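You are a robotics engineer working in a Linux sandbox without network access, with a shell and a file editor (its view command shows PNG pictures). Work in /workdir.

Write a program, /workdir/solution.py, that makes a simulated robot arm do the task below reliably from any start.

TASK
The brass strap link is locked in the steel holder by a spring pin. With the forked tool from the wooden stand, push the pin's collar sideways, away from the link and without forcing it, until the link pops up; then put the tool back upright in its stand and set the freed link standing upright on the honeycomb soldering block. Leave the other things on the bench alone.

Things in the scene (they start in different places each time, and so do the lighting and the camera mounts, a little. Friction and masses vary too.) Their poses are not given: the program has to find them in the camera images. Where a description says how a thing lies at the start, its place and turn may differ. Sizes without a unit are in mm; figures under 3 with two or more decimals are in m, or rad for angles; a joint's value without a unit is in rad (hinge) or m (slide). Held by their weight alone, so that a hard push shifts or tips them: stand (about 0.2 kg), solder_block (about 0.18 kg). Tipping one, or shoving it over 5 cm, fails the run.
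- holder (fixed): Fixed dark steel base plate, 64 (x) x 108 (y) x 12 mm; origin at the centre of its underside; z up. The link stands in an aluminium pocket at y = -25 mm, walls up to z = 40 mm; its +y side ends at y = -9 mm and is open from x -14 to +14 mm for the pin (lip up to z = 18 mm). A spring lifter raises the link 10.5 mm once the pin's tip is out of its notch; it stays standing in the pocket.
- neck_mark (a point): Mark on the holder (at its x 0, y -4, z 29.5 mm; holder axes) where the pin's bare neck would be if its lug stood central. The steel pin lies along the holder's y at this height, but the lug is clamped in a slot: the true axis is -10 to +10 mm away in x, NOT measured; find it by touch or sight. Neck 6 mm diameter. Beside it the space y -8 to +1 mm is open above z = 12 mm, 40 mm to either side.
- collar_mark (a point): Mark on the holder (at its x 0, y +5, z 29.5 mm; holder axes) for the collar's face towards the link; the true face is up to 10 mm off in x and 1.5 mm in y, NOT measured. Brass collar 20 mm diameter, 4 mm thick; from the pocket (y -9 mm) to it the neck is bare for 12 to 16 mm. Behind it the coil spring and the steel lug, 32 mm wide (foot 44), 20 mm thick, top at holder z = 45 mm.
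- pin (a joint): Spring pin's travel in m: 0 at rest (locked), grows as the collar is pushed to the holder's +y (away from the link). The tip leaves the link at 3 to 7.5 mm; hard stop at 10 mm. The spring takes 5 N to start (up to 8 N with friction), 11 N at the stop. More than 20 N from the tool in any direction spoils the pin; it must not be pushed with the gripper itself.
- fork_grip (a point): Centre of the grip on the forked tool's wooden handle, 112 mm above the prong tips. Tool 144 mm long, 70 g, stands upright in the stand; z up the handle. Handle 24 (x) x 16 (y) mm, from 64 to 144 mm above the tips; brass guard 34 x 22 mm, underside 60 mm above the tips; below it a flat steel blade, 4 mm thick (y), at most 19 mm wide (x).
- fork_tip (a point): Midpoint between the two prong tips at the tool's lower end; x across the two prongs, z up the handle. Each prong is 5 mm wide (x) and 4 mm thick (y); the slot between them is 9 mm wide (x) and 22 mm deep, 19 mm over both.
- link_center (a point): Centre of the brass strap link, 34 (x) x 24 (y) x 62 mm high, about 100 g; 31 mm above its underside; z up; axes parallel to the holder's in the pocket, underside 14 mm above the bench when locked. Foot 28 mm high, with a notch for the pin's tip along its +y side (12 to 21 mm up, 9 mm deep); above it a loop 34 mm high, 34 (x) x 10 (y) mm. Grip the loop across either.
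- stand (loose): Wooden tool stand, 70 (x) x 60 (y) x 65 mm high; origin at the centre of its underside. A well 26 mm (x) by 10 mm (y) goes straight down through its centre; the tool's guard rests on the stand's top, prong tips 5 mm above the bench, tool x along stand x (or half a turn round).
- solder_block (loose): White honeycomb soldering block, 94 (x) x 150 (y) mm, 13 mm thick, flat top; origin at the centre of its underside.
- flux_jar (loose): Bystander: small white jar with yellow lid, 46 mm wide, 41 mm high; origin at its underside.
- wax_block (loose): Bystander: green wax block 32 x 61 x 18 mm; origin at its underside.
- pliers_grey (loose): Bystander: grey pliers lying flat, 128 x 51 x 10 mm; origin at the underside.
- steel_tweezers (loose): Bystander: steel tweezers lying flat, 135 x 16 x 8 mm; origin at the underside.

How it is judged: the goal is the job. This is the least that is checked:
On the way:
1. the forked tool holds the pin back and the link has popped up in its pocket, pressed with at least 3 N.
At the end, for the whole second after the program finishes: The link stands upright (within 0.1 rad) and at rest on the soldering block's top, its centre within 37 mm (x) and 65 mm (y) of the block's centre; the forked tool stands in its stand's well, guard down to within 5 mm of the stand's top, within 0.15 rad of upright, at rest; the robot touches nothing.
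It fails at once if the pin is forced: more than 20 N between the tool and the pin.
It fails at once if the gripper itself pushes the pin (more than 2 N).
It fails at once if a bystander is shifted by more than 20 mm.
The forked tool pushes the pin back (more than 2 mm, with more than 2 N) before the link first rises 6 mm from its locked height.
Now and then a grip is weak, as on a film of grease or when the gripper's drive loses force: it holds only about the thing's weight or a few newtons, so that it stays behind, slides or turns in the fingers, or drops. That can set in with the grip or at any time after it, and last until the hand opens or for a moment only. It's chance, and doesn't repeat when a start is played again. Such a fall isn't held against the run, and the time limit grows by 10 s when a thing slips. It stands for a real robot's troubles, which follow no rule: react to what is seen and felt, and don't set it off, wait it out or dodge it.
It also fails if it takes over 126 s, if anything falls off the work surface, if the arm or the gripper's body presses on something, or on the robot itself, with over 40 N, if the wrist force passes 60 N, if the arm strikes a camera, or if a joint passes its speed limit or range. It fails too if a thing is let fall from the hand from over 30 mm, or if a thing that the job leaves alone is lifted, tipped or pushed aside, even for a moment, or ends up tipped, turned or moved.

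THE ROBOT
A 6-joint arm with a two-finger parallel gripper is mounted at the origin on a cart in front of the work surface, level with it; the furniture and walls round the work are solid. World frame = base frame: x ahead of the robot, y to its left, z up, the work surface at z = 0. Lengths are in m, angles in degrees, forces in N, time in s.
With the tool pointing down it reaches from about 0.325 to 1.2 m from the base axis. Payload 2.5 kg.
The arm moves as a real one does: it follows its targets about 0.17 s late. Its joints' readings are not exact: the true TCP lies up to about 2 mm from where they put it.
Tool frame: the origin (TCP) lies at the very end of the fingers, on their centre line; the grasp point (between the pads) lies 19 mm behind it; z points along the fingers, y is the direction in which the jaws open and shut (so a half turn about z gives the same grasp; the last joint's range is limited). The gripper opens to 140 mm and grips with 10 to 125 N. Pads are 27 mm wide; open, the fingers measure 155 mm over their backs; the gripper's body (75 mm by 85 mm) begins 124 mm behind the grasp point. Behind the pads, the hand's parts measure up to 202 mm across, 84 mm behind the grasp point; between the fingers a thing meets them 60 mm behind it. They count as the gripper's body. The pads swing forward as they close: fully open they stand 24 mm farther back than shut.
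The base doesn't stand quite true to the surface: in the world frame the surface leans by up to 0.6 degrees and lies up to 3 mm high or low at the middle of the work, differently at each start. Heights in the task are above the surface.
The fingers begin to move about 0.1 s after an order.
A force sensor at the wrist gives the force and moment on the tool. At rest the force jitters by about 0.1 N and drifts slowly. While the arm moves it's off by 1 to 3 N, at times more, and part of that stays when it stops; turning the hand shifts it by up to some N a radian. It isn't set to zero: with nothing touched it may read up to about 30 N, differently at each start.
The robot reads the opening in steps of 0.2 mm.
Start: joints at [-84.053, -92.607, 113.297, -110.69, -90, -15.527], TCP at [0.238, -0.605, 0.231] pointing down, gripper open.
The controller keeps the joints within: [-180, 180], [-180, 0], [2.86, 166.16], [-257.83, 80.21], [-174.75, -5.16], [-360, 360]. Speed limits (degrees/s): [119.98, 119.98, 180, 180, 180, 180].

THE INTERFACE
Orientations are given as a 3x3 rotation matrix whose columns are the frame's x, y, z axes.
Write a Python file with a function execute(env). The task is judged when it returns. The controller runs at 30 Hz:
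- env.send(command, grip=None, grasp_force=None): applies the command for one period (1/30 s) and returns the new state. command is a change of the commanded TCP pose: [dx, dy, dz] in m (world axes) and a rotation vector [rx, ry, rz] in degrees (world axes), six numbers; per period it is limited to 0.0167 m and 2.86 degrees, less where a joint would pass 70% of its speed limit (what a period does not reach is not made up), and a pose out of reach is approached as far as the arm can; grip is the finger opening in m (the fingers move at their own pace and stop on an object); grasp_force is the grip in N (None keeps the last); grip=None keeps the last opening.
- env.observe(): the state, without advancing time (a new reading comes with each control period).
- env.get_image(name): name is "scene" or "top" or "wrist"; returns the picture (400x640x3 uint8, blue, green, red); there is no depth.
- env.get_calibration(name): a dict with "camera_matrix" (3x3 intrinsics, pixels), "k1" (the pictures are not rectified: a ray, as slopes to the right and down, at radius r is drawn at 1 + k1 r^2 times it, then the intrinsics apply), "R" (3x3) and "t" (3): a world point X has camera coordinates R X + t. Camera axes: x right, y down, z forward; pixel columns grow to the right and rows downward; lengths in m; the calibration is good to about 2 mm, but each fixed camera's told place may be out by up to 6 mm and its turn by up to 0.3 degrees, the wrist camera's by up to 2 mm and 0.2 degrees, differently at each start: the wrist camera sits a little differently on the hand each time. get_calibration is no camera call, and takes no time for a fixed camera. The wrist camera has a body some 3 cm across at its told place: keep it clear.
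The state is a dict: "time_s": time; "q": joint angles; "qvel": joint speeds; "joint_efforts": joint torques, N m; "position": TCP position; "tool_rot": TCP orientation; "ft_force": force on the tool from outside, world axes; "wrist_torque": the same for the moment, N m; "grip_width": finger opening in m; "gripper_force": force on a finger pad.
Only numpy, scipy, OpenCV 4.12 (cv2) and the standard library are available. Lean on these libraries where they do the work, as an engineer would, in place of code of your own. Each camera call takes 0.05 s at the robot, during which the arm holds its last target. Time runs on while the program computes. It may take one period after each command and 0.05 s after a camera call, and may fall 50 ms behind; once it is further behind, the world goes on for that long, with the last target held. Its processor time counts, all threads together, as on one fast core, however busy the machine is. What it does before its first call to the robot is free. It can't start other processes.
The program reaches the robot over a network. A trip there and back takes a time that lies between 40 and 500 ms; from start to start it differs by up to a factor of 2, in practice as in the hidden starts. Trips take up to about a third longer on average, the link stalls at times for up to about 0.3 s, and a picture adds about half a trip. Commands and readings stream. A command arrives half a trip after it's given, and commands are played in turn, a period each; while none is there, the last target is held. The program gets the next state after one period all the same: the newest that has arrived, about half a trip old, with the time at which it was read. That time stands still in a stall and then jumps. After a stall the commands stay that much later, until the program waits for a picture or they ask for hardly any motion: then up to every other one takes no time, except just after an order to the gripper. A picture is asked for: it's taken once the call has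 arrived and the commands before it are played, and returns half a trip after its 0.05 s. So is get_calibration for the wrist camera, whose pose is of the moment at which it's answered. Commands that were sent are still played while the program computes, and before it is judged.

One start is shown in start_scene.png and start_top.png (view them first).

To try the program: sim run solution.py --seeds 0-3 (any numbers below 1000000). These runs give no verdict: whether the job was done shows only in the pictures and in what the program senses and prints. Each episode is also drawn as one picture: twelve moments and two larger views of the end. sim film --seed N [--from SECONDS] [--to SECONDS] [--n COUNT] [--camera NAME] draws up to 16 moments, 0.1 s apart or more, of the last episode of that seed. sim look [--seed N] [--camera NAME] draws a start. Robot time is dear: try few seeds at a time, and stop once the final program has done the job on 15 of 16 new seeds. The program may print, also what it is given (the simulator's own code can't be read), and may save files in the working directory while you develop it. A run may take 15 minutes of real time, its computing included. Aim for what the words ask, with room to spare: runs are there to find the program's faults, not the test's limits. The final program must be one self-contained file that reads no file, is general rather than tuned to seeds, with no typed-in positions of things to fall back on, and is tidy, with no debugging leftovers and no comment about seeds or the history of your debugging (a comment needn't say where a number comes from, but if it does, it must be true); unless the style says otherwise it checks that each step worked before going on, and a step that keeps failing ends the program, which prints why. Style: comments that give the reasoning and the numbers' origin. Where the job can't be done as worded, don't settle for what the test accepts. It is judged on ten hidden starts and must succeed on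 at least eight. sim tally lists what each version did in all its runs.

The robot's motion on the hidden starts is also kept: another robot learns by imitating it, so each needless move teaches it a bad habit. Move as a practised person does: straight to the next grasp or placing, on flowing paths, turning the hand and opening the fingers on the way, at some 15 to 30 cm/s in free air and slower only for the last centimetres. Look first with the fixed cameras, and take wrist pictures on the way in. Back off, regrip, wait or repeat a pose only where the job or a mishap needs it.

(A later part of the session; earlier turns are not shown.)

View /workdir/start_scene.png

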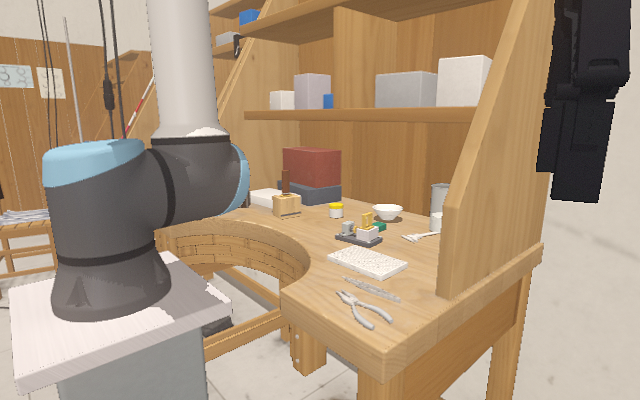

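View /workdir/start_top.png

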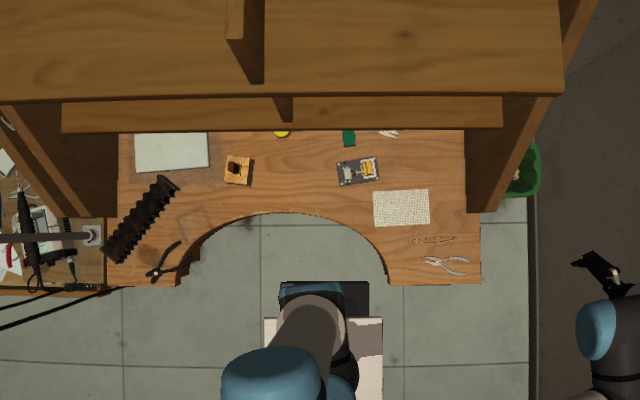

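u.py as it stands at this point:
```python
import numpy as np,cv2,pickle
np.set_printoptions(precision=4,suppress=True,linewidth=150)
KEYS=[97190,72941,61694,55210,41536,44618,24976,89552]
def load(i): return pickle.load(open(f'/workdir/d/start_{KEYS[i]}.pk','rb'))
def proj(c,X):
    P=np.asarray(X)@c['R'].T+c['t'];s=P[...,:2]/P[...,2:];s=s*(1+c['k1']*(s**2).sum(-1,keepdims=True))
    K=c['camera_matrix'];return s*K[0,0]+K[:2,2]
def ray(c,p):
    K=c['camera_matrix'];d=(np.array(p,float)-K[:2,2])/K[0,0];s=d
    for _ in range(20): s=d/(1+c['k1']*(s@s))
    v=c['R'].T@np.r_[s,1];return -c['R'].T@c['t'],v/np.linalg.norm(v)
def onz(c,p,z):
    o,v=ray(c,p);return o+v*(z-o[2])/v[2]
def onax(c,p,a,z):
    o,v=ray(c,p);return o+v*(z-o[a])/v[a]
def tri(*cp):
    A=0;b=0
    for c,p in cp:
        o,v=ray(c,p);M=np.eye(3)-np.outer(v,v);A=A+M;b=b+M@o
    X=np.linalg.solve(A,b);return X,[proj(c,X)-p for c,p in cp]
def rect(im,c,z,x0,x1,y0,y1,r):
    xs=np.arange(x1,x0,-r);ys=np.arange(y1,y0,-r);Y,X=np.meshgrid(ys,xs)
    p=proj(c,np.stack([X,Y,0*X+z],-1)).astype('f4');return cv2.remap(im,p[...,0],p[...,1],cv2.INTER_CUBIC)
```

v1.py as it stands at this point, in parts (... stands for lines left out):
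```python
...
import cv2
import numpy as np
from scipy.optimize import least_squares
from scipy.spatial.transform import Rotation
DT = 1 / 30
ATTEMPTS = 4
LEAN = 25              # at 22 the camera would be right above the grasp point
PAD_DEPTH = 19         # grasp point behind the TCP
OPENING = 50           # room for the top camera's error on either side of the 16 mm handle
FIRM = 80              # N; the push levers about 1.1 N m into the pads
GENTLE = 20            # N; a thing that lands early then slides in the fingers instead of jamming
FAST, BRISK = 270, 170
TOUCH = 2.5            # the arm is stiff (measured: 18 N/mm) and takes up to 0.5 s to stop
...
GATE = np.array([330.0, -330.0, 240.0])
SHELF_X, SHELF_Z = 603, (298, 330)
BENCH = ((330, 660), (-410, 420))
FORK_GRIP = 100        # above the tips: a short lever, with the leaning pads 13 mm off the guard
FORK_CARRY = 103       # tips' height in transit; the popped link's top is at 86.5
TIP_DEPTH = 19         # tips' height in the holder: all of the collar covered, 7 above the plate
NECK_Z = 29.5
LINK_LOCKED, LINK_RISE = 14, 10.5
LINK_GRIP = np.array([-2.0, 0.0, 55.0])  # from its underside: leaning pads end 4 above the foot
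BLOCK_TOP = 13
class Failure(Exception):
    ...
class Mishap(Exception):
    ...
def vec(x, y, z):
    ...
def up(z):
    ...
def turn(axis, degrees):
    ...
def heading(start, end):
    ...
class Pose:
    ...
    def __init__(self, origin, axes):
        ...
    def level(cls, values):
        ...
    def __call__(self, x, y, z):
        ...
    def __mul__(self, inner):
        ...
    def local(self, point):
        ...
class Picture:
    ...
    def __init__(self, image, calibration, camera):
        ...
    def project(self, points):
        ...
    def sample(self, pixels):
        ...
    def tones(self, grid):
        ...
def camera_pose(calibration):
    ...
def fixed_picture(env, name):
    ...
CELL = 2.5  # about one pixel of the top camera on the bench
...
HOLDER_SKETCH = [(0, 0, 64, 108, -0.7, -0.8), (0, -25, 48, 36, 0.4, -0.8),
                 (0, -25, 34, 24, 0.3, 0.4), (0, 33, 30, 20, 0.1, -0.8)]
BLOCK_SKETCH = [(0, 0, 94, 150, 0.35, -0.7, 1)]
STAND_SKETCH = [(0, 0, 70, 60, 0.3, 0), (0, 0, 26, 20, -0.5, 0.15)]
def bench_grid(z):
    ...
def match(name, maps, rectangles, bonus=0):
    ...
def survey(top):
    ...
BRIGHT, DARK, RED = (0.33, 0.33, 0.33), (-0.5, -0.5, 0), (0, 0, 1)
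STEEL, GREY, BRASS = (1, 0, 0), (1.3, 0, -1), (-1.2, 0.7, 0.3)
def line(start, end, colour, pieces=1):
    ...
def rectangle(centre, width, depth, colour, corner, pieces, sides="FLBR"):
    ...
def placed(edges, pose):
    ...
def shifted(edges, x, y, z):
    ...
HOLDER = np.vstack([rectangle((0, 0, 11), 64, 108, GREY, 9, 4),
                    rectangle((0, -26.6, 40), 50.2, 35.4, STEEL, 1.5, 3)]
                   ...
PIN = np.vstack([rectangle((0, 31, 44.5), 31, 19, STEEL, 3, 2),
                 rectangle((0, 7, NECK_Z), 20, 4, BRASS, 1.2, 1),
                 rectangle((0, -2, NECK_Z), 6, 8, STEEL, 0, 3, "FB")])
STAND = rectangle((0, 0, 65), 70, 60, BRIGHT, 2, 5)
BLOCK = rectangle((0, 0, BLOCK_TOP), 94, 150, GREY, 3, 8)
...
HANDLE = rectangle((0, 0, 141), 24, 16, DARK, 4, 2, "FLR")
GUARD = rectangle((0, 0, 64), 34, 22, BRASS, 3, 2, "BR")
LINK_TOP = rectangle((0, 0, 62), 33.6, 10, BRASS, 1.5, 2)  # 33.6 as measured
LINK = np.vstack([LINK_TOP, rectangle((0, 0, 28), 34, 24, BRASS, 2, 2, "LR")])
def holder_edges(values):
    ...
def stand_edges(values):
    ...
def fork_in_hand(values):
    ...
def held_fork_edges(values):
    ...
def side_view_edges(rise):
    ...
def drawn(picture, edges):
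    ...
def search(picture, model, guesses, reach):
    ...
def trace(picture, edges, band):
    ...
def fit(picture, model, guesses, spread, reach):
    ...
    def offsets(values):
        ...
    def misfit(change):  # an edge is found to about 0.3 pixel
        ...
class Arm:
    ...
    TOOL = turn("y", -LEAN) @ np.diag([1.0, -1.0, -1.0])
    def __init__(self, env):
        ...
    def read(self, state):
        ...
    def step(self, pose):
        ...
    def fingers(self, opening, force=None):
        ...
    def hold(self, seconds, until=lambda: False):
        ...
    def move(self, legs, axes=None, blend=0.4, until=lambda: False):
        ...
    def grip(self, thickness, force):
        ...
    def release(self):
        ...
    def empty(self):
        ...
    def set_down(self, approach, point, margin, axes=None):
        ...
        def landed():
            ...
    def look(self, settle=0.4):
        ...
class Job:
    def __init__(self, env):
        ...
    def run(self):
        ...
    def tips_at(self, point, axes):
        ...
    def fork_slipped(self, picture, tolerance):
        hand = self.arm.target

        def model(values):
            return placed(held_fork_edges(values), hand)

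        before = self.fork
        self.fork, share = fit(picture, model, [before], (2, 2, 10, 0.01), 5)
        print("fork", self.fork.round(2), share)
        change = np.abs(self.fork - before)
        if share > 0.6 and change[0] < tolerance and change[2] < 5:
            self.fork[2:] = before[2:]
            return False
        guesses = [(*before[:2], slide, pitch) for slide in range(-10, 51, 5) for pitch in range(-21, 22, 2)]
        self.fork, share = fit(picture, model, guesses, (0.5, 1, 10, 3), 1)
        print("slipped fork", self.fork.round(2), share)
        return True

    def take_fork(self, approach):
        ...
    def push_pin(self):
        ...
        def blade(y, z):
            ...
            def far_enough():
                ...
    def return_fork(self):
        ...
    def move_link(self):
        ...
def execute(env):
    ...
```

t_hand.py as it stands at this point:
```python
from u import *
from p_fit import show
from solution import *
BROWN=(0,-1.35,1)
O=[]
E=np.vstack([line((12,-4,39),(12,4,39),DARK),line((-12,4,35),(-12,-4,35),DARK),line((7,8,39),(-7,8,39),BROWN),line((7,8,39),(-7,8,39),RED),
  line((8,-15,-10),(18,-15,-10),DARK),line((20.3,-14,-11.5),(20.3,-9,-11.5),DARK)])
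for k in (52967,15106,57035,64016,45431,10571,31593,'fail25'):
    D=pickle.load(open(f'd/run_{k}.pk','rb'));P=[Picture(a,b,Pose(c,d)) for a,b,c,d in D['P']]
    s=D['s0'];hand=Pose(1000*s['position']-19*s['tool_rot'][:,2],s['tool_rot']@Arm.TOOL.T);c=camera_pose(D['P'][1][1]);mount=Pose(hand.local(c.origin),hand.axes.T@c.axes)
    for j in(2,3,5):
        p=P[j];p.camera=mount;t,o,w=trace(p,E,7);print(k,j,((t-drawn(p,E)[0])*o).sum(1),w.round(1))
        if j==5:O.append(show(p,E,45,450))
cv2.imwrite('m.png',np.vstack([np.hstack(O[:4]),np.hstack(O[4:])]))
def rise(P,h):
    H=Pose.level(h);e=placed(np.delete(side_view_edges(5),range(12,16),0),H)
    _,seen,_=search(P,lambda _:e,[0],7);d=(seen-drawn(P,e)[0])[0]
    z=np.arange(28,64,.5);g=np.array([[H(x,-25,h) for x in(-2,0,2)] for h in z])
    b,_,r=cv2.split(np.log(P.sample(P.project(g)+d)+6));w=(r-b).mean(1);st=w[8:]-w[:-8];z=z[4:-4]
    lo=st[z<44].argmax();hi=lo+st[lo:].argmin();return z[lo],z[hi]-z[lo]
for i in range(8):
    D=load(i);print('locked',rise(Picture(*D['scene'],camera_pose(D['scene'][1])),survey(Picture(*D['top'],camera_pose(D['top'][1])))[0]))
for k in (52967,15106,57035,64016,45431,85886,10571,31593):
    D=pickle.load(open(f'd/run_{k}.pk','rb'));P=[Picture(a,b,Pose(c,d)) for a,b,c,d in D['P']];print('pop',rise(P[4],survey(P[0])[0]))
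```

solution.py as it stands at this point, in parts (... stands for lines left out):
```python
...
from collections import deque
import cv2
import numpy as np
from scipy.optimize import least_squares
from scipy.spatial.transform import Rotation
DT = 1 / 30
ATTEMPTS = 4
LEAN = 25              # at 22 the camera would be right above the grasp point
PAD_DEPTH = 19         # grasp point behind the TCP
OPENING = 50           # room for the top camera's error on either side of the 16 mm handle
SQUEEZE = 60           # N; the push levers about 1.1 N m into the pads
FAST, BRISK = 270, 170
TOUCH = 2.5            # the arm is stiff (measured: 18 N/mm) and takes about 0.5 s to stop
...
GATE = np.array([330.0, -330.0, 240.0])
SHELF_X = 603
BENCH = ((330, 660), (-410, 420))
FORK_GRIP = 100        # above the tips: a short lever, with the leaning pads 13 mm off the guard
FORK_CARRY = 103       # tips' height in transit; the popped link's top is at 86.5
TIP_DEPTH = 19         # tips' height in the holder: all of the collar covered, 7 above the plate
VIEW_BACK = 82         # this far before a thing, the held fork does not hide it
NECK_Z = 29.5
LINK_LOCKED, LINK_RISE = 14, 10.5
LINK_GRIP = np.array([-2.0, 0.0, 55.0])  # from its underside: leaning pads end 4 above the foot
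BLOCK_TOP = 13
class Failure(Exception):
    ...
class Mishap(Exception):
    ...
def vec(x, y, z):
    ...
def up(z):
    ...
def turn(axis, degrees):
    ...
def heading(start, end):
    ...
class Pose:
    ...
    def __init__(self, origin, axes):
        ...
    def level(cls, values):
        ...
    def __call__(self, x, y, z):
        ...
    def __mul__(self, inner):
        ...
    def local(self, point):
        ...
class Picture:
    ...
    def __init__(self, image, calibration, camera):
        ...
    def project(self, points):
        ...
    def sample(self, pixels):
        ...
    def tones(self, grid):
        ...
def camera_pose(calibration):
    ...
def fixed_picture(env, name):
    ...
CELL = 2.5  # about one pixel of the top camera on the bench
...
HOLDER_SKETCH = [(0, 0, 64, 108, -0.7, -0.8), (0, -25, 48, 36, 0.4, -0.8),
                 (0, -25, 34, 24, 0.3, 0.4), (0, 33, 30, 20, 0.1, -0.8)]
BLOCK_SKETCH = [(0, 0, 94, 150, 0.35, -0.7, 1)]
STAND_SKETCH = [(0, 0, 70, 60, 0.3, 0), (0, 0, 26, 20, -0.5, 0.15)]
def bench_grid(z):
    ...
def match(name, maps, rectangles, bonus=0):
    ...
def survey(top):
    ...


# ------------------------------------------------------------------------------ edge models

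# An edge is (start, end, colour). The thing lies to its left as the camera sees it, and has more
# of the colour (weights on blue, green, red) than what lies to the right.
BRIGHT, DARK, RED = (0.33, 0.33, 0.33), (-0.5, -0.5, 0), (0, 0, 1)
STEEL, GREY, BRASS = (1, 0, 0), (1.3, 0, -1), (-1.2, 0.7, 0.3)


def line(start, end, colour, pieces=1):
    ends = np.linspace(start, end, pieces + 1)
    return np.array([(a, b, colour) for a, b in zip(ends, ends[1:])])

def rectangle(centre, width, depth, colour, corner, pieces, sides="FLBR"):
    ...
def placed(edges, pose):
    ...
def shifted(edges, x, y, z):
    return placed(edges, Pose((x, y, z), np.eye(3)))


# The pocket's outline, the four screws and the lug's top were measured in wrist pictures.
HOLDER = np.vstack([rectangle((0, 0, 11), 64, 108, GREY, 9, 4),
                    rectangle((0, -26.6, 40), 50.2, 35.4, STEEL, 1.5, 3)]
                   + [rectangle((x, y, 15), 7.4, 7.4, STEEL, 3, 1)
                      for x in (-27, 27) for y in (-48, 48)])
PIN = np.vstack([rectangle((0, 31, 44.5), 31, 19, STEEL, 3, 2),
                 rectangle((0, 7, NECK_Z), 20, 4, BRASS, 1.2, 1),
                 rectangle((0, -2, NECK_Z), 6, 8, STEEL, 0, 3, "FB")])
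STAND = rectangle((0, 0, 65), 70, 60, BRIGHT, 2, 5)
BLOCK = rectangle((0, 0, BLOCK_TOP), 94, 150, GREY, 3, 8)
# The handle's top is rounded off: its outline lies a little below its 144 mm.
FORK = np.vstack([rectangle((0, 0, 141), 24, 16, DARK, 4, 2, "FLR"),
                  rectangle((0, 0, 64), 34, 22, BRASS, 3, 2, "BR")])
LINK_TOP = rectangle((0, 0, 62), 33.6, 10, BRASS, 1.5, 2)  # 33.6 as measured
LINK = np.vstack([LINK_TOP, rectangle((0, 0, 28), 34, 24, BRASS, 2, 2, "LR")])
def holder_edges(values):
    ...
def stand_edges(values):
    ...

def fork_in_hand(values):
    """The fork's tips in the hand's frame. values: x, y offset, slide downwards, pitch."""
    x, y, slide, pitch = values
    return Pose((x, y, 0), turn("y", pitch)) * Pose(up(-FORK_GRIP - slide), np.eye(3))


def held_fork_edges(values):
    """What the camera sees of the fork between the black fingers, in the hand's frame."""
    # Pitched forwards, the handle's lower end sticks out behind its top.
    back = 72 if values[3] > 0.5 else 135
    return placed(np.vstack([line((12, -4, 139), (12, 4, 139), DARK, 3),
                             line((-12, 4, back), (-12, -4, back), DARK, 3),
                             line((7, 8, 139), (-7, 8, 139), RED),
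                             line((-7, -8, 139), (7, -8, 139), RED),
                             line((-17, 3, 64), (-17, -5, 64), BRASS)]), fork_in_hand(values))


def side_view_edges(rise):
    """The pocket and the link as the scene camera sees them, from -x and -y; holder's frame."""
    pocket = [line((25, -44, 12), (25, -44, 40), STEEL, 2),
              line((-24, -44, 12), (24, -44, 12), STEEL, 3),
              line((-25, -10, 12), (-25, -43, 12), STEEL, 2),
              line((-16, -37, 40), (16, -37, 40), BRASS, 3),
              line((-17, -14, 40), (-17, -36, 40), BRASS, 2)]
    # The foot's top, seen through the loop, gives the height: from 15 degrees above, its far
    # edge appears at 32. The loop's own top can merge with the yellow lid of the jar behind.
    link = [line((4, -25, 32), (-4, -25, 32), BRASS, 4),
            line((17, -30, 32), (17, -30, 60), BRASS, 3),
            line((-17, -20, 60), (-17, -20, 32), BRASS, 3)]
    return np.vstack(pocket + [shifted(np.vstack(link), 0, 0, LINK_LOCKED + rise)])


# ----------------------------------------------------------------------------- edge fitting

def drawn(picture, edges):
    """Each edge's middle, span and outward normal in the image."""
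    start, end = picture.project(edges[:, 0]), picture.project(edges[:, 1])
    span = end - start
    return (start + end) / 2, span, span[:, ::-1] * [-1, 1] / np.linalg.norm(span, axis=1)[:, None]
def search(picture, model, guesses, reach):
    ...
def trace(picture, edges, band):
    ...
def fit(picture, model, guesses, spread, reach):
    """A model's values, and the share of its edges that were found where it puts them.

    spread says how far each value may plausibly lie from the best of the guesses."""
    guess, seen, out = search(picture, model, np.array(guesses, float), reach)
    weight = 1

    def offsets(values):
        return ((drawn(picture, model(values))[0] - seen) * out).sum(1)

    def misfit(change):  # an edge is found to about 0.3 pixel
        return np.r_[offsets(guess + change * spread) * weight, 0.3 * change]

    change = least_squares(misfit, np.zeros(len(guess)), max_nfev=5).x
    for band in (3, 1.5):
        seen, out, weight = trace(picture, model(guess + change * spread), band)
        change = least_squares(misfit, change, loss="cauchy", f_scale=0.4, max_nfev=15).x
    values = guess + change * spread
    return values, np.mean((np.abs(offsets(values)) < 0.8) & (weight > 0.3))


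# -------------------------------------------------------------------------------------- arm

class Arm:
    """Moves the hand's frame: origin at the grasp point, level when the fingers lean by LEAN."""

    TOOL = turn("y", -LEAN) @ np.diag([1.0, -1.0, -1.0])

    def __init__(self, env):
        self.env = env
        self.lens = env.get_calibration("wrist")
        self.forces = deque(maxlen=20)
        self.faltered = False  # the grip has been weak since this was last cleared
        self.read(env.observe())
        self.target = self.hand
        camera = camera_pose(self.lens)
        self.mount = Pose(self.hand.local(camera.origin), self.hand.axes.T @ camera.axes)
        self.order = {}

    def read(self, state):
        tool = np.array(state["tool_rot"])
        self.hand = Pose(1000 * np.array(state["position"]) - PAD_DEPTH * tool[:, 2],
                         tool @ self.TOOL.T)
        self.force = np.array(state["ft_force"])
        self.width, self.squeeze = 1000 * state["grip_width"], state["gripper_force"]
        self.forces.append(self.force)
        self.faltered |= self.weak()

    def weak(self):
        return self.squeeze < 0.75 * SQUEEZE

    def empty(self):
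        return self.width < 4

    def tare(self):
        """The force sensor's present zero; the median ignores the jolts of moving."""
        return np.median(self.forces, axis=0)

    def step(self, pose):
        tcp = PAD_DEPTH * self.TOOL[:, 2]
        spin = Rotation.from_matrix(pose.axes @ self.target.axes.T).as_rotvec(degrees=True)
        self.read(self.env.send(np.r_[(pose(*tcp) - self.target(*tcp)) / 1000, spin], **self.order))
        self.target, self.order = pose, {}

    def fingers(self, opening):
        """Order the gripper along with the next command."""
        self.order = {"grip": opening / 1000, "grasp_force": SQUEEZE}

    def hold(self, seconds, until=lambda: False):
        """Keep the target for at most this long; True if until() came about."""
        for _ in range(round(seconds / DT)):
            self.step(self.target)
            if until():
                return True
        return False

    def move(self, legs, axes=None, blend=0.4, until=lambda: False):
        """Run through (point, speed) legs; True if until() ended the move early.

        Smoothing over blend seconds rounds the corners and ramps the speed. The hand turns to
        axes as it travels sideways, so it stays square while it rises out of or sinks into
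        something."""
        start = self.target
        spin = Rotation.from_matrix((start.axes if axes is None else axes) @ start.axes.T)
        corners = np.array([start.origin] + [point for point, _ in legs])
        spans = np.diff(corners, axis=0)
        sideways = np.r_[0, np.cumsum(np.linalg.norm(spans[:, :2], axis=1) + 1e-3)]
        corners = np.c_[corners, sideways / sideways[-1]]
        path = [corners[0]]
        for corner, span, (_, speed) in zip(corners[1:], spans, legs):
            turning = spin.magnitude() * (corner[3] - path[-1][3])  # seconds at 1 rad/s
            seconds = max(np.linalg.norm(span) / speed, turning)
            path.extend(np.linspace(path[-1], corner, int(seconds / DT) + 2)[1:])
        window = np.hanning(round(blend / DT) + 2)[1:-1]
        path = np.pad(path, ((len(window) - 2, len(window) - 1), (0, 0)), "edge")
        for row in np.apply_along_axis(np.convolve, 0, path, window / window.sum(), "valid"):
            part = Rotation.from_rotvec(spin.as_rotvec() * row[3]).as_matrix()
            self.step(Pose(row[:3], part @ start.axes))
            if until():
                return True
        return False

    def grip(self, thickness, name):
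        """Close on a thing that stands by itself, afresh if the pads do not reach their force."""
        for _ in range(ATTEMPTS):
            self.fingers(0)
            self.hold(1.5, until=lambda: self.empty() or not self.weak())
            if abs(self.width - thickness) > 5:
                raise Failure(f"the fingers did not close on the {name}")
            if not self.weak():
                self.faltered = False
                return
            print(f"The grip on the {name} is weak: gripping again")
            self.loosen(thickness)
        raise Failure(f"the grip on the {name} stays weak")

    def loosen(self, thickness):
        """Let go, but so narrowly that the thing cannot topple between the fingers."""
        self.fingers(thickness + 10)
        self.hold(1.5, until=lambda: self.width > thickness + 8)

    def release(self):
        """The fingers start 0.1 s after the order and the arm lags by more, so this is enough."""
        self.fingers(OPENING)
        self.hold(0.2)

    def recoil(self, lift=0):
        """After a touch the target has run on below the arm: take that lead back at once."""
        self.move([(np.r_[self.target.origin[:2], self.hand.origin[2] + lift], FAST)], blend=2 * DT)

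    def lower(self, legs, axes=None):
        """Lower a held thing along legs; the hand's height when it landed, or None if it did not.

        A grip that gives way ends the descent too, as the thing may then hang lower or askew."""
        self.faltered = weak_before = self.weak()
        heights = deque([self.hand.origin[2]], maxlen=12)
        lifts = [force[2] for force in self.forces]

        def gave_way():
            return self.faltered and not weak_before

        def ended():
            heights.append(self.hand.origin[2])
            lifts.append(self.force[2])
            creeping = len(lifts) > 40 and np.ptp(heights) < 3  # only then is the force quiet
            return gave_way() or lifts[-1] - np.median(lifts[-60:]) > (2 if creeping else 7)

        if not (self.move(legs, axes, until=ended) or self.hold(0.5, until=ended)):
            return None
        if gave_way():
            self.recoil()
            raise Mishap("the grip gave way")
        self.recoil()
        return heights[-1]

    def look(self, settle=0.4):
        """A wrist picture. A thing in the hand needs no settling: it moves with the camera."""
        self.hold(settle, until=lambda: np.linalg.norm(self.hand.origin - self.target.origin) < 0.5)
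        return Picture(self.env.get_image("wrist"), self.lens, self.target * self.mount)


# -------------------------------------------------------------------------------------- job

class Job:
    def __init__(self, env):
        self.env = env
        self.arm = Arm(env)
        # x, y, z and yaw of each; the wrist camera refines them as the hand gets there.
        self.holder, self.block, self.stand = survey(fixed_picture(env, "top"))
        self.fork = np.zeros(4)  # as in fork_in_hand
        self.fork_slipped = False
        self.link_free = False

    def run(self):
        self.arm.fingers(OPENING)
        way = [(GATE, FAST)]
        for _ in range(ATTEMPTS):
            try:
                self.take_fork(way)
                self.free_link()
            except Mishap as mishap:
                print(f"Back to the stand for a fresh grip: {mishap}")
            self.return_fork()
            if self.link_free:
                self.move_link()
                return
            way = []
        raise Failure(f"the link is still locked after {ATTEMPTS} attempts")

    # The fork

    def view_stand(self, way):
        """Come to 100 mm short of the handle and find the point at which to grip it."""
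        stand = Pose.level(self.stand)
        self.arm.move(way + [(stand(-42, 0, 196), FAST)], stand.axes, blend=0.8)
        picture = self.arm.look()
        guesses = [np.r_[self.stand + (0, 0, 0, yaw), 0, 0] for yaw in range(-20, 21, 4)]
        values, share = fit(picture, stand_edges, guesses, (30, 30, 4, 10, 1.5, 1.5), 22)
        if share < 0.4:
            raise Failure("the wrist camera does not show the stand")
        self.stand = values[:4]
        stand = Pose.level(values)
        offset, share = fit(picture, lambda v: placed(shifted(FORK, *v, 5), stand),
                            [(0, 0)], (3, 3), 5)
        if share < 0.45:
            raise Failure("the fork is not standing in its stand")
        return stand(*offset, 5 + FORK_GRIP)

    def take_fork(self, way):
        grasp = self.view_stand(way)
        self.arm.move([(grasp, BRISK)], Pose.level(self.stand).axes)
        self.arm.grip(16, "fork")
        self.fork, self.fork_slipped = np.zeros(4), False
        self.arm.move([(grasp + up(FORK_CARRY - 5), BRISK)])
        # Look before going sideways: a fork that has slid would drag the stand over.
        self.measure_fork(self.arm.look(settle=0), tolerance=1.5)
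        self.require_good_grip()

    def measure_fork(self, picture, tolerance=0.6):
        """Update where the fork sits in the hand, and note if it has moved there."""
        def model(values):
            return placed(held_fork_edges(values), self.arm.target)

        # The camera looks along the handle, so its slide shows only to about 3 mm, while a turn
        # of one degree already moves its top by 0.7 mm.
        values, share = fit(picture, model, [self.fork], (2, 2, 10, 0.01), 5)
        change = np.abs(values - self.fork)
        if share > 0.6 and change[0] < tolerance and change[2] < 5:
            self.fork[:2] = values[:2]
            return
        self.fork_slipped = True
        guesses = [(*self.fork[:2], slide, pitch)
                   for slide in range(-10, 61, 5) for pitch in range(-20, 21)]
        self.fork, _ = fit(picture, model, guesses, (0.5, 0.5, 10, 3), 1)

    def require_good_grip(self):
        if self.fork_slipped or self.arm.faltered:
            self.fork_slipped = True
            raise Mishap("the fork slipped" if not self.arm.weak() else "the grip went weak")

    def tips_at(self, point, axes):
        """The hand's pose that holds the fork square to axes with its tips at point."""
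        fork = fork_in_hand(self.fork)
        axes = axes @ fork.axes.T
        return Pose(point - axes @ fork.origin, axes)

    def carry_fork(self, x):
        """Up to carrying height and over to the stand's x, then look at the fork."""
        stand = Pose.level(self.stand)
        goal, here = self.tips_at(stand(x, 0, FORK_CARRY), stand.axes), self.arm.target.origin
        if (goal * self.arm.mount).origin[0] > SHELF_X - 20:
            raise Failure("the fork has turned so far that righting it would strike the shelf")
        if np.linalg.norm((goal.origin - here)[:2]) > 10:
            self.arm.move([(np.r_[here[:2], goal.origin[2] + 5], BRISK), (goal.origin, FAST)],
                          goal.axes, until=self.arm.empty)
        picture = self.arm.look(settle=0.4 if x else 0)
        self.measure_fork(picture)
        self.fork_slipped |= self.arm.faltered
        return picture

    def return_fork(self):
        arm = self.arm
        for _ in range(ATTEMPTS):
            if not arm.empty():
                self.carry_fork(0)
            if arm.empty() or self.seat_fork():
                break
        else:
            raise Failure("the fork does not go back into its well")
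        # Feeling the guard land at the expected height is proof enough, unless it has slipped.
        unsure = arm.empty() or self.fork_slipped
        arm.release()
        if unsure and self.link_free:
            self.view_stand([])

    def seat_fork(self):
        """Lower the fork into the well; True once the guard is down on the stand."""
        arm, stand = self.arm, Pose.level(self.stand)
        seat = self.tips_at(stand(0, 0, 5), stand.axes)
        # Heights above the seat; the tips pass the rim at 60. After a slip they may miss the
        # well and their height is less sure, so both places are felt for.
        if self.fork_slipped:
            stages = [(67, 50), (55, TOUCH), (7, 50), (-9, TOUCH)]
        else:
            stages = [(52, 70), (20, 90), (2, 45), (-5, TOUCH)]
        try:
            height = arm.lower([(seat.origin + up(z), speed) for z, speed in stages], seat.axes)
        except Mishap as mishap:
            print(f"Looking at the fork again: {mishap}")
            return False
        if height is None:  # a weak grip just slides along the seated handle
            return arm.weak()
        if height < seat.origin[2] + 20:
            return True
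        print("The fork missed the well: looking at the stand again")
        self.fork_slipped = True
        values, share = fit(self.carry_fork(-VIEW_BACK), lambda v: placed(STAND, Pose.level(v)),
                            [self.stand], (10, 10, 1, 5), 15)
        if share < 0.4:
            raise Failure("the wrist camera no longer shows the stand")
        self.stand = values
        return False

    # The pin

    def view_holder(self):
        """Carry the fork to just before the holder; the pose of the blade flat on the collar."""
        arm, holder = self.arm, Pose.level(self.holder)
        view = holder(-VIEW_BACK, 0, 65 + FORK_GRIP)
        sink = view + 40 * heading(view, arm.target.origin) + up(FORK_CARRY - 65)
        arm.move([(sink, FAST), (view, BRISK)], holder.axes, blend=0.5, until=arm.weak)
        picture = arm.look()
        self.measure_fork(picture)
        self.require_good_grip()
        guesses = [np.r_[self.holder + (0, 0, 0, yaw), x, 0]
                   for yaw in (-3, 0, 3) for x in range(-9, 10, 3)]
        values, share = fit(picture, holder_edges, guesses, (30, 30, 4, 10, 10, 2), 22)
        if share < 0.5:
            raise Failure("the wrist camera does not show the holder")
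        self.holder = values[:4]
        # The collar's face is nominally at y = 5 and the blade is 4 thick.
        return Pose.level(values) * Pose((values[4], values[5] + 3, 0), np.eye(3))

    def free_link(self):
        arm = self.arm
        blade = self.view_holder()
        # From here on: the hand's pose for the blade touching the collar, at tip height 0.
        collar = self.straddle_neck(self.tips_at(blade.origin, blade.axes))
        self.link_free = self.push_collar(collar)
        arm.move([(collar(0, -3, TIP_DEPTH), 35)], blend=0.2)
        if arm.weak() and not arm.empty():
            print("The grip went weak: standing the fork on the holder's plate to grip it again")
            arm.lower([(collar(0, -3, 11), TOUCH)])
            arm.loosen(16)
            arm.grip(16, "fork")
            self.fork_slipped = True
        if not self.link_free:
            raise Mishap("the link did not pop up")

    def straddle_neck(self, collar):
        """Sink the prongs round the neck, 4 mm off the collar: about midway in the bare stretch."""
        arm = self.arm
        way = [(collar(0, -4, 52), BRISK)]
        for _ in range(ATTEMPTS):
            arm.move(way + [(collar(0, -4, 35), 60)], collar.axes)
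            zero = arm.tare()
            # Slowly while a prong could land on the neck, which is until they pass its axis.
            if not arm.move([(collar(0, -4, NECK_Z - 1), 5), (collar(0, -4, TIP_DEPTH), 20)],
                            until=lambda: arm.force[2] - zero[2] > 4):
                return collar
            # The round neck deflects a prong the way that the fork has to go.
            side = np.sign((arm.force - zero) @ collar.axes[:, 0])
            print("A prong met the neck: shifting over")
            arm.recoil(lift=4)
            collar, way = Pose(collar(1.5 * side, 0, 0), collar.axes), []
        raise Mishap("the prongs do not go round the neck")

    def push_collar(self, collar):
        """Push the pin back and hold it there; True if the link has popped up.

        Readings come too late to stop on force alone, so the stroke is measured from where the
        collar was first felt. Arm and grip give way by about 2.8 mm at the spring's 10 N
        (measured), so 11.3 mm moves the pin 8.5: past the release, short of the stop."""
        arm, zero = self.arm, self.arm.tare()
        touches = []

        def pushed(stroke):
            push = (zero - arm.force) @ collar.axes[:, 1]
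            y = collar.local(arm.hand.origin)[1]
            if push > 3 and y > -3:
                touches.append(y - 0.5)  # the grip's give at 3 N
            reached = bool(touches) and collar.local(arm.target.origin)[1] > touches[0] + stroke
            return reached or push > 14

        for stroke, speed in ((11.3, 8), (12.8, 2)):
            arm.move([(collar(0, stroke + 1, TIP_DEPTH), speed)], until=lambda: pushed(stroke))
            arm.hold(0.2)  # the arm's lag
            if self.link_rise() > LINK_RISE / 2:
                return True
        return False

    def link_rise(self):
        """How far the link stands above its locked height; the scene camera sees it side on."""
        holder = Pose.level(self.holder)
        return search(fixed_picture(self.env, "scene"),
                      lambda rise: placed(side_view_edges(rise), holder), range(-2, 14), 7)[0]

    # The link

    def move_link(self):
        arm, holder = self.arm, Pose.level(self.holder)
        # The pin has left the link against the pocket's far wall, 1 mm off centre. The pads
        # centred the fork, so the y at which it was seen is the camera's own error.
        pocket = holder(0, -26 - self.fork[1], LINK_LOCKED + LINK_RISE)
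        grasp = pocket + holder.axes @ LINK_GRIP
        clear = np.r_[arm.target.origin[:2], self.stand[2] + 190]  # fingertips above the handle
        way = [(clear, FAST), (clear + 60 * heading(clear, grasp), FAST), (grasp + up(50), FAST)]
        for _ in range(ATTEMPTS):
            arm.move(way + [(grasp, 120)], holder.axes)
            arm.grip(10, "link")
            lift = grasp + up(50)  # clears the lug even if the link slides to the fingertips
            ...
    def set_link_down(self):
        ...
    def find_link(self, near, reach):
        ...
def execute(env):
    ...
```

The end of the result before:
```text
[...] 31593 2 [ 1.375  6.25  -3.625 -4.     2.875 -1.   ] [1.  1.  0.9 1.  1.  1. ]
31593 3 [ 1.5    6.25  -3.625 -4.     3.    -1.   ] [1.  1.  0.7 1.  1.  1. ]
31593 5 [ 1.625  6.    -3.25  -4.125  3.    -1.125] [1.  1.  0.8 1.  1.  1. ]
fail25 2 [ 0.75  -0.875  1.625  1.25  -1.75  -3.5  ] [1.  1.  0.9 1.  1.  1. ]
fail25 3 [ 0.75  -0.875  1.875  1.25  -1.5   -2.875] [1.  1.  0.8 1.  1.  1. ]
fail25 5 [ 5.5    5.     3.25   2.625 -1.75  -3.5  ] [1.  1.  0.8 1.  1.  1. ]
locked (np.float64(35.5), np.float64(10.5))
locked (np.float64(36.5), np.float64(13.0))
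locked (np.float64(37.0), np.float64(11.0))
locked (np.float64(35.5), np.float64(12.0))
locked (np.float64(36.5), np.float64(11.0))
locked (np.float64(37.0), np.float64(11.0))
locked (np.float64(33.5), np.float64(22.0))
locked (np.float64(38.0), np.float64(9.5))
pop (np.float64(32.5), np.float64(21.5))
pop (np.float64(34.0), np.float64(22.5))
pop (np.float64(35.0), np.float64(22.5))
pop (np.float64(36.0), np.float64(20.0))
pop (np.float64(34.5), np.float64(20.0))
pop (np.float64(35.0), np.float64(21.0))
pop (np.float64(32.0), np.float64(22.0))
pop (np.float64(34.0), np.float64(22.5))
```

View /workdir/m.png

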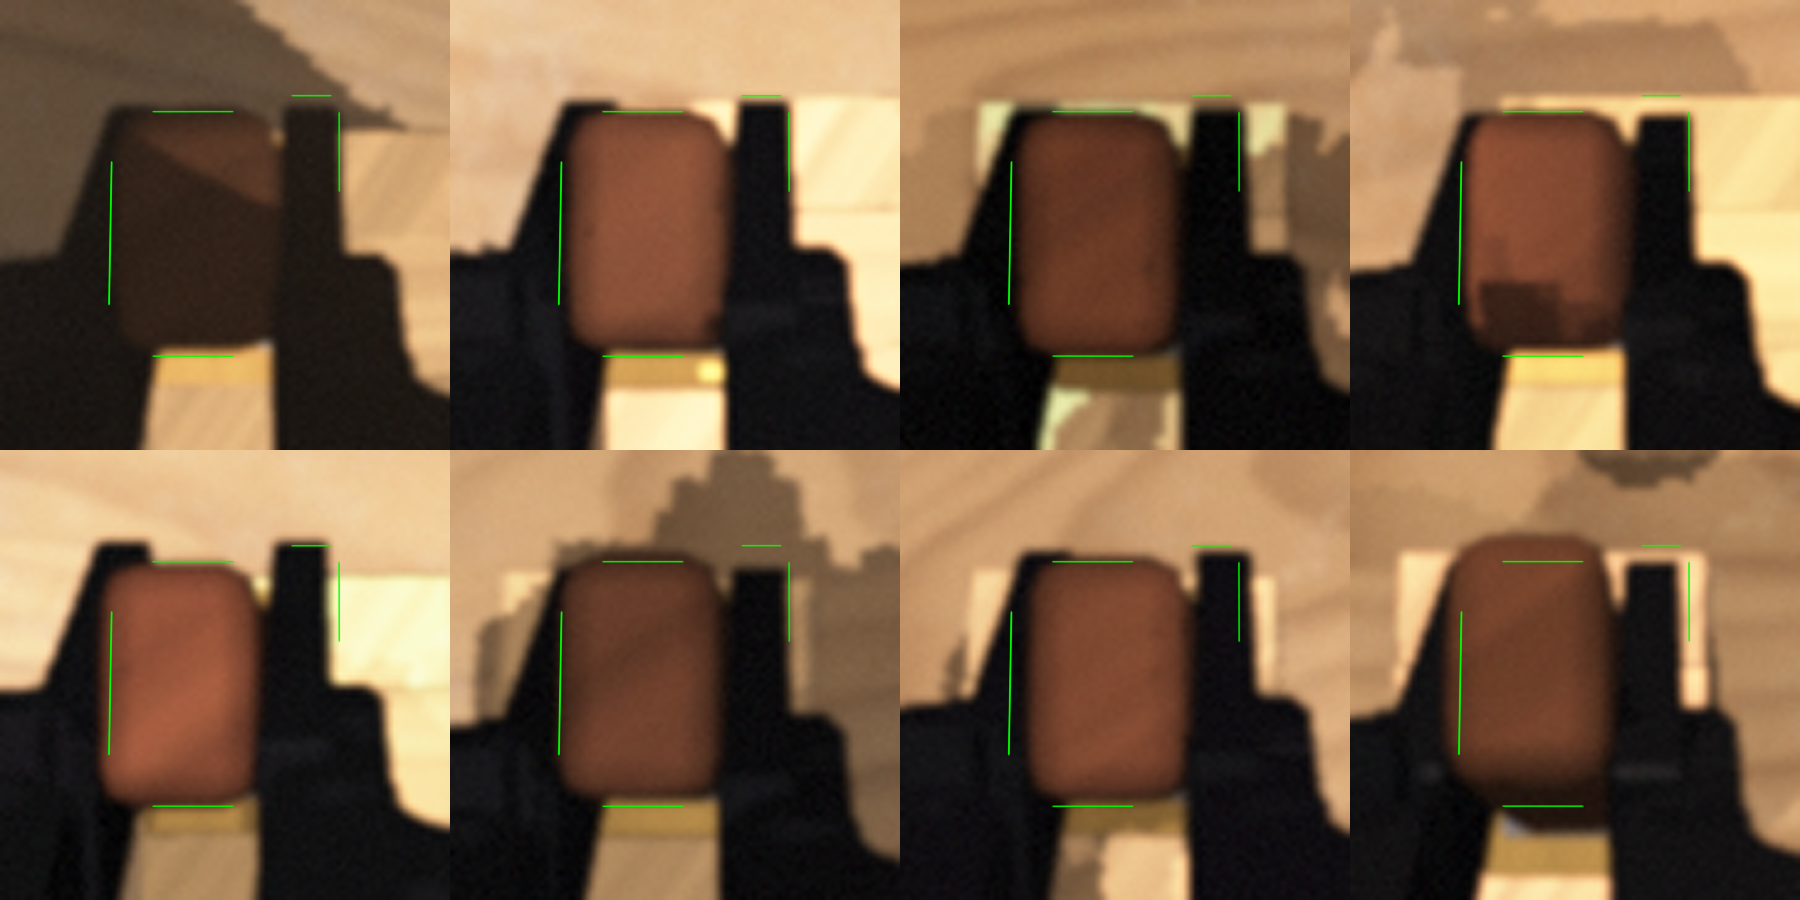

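```bash
cd /workdir; python3 - <<'E'
s=open('solution.py').read()
def rep(a,b):
    global s
    assert a in s,a
    s=s.replace(a,b)
def sec(a,b,new):
    global s
    i=s.index(a);j=s.index(b,i);s=s[:i]+new+s[j:]
rep("STEEL, GREY, BRASS = (1, 0, 0), (1.3, 0, -1), (-1.2, 0.7, 0.3)","STEEL, GREY, BRASS, NOT_BRASS = (1, 0, 0), (1.3, 0, -1), (-1.2, 0.7, 0.3), (0.8, -1, 0)")
sec('def held_fork_edges','# ----------------------------------------------------------------------------- edge fitting','''def held_fork_edges(values):
    """What the camera sees of the fork between the black fingers, in the hand's frame."""
    # Pitched forwards, the handle's lower end sticks out behind its top.
    back = 68 if values[3] > 0.5 else 135
    fork = np.vstack([line((12, -4, 139), (12, 4, 139), DARK, 2),
                      line((-12, 4, back), (-12, -4, back), NOT_BRASS, 3),
                      line((7, 7.7, 139), (-7, 7.7, 139), RED, 3),
                      line((-17, 3, 64), (-17, -5, 64), BRASS)])
    # The pads centre the fork, so a fingertip's back (measured) tells its y however it has slid.
    finger = shifted(line((8, -15, -10), (18, -15, -10), DARK, 3), 0, values[1], 0)
    return np.vstack([placed(fork, fork_in_hand(values)), finger])


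''')
rep('''STAND = rectangle''','''# The pocket and the link's loop from -x and -y, as the scene camera sees them, locked or not.
POCKET_SIDE = np.vstack([line((25, -44, 12), (25, -44, 40), STEEL, 2),
                         line((-24, -44, 12), (24, -44, 12), STEEL, 3),
                         line((-25, -10, 12), (-25, -43, 12), STEEL, 2),
                         line((-16, -37, 40), (16, -37, 40), BRASS, 3),
                         line((-17, -14, 40), (-17, -36, 40), BRASS, 2),
                         line((17, -30, 54), (17, -30, 75), BRASS, 3),
                         line((-17, -20, 75), (-17, -20, 54), BRASS, 3)])
STAND = rectangle''')
sec('    def link_rise','    # The link\n','''    def link_rise(self):
        """How far the link stands above its locked height; the scene camera sees it side on.

        Between the white pocket and the loop's hole the foot shows as a band of brass, which
        measures 8 mm when locked and grows with the rise."""
        holder, picture = Pose.level(self.holder), fixed_picture(self.env, "scene")
        edges = placed(POCKET_SIDE, holder)
        shift = (search(picture, lambda _: edges, [None], 7)[1] - drawn(picture, edges)[0])[0]
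        column = np.array([[holder(x, -25, z) for x in (-2, 0, 2)] for z in range(30, 66)])
        blue, _, red = cv2.split(np.log(picture.sample(picture.project(column) + shift) + 6))
        warmth = (red - blue).mean(1)
        white, brass = warmth.min(), np.median(warmth[9:15])  # 39 to 44 mm up is always the foot
        return np.sum(warmth > white + 0.75 * (brass - white)) - 8

''')
sec('        self.faltered = weak_before','        def gave_way','''        self.faltered = weak_before = self.weak()
        zero = self.tare()[2]
        heights, quiet = deque(maxlen=9), deque(maxlen=30)

''')
sec('        def ended','        if not (self.move(legs','''        def ended():
            # Only while the arm creeps is the force quiet enough to feel a weak grip sliding.
            heights.append(self.hand.origin[2])
            quiet.append(self.force[2])
            if np.ptp(heights) > 2 or heights[-1] - self.target.origin[2] > 4:
                quiet.clear()
            touched = len(quiet) > 8 and min(quiet[-1], quiet[-2]) - np.median(quiet) > 1.1
            return touched or self.force[2] - zero > 6 or gave_way()

''')
rep('''        if gave_way():
            self.recoil()
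            raise Mishap("the grip gave way")
        self.recoil()
''','''        self.recoil()
        if gave_way():
            raise Mishap("the grip gave way")
''')
sec('        if self.fork_slipped:\n            stages','        try:','''        if self.fork_slipped:
            stages = [(67, 50), (53, TOUCH), (7, 50), (-12, TOUCH)]
        else:
            stages = [(52, 60), (20, 90), (2, 45), (-5, TOUCH)]
        legs = [(seat.origin + up(z), speed) for z, speed in stages
                if z < 0 or seat.origin[2] + z < arm.target.origin[2]]
''')
rep('arm.lower([(seat.origin + up(z), speed) for z, speed in stages], seat.axes)','arm.lower(legs, seat.axes)')
rep('''        if (goal * self.arm.mount).origin[0] > SHELF_X - 20:
            raise Failure("the fork has turned so far that righting it would strike the shelf")
''','')
rep('''        # Heights above the seat;''','''        if (seat * arm.mount).origin[0] > SHELF_X - 20:
            raise Failure("righting the turned fork would put the camera into the shelf")
        # Heights above the seat;''')
rep('(0.5, 0.5, 10, 3), 1)','(2, 1, 10, 3), 4)')
rep('for pitch in range(-20, 21)]','for pitch in range(-21, 22, 2)]')
sec('            arm.move(way + [(collar(0, -4, 35)','            # The round neck','''            # A weak grip lets the fork swing by several degrees, so it must not go on.
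            arm.move(way + [(collar(0, -4, 35), 60)], collar.axes, until=arm.weak)
            self.require_good_grip()
            zero = arm.tare()
            # Slowly while a prong could land on the neck, and until the news of it would be in.
            met = arm.move([(collar(0, -4, NECK_Z - 2), 5), (collar(0, -4, TIP_DEPTH), 20)],
                           until=lambda: arm.weak() or arm.force[2] - zero[2] > 3)
            if not met:
                return collar
''')
rep('''            print("A prong met the neck: shifting over")
            arm.recoil(lift=4)
''','''            arm.recoil(lift=4)
            self.require_good_grip()
            print("A prong met the neck: shifting over")
''')
open('solution.py','w').write(s)
E
cat > t_hand.py <<'E'
from u import *
import solution
from solution import *
from types import SimpleNamespace as NS
def rise(P,h):
    solution.fixed_picture=lambda *a:P
    return int(Job.link_rise(NS(holder=h,env=0)))
print([rise(Picture(*D['scene'],camera_pose(D['scene'][1])),survey(Picture(*D['top'],camera_pose(D['top'][1])))[0]) for D in map(load,range(8))])
f=fit
def ff(*a):
    r=f(*a);print('  ',r[0].round(1),round(r[1],2),end='');return r
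solution.fit=ff
for k in (52967,15106,57035,64016,45431,10571,31593,'fail25'):
    D=pickle.load(open(f'd/run_{k}.pk','rb'));P=[Picture(a,b,Pose(c,d)) for a,b,c,d in D['P']]
    s=D['s0'];hand=Pose(1000*s['position']-19*s['tool_rot'][:,2],s['tool_rot']@Arm.TOOL.T);c=camera_pose(D['P'][1][1]);mount=Pose(hand.local(c.origin),hand.axes.T@c.axes)
    J=NS(fork=np.zeros(4),arm=NS(target=Pose((0,0,0),np.eye(3))))
    for j in(2,3,5): P[j].camera=mount;Job.measure_fork(J,P[j],1.5 if j==2 else .6)
    print(' rise',rise(P[4],survey(P[0])[0]))
E
python3 t_hand.py
```

```text
[1, 4, 1, 4, 2, 3, 4, 3]
   [ 0.5 -0.1  2.1 -0. ] 1.0   [ 0.6 -0.3  0.  -0. ] 1.0   [ 0.5 -0.3  0.5 -0. ] 1.0 rise 12
   [ 0.4 -0.5  0.8  0. ] 0.92   [ 0.4 -0.6 -0.   0. ] 1.0   [ 0.4 -0.4  1.6  0. ] 1.0 rise 12
   [-0.1 -1.  -2.8 -0. ] 0.92   [-0.1 -1.  -3.   0. ] 1.0   [-0.1 -0.8 -1.3 -0. ] 1.0 rise 14
   [ 0.4 -0.3  1.3 -0. ] 1.0   [ 0.4 -0.3  0.9 -0. ] 1.0   [ 0.4 -0.3  1.4 -0. ] 1.0 rise 12
   [-0.1  1.3  1.  -0. ] 0.92   [-0.1  1.1  0.2 -0. ] 0.92   [-0.1  1.2  0.3 -0. ] 0.92 rise 11
   [ 0.5  0.  -2.5 -0. ] 1.0   [ 0.5  0.1 -2.   0. ] 1.0   [ 0.6  0.1 -2.8 -0. ] 0.92 rise 13
   [ 0.4 -1.7 -0.7 -0. ] 1.0   [ 0.3 -1.9 -2.  -0. ] 1.0   [ 0.4 -1.8 -1.8 -0. ] 1.0 rise 14
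   [0.4 1.  0.1 0. ] 0.92   [ 0.4  0.9 -0.3  0. ] 1.0   [-2.9  1.1 -4.6  0. ] 0.67   [-1.7  1.1 -4.2  5.6] 1.0 rise 12
```

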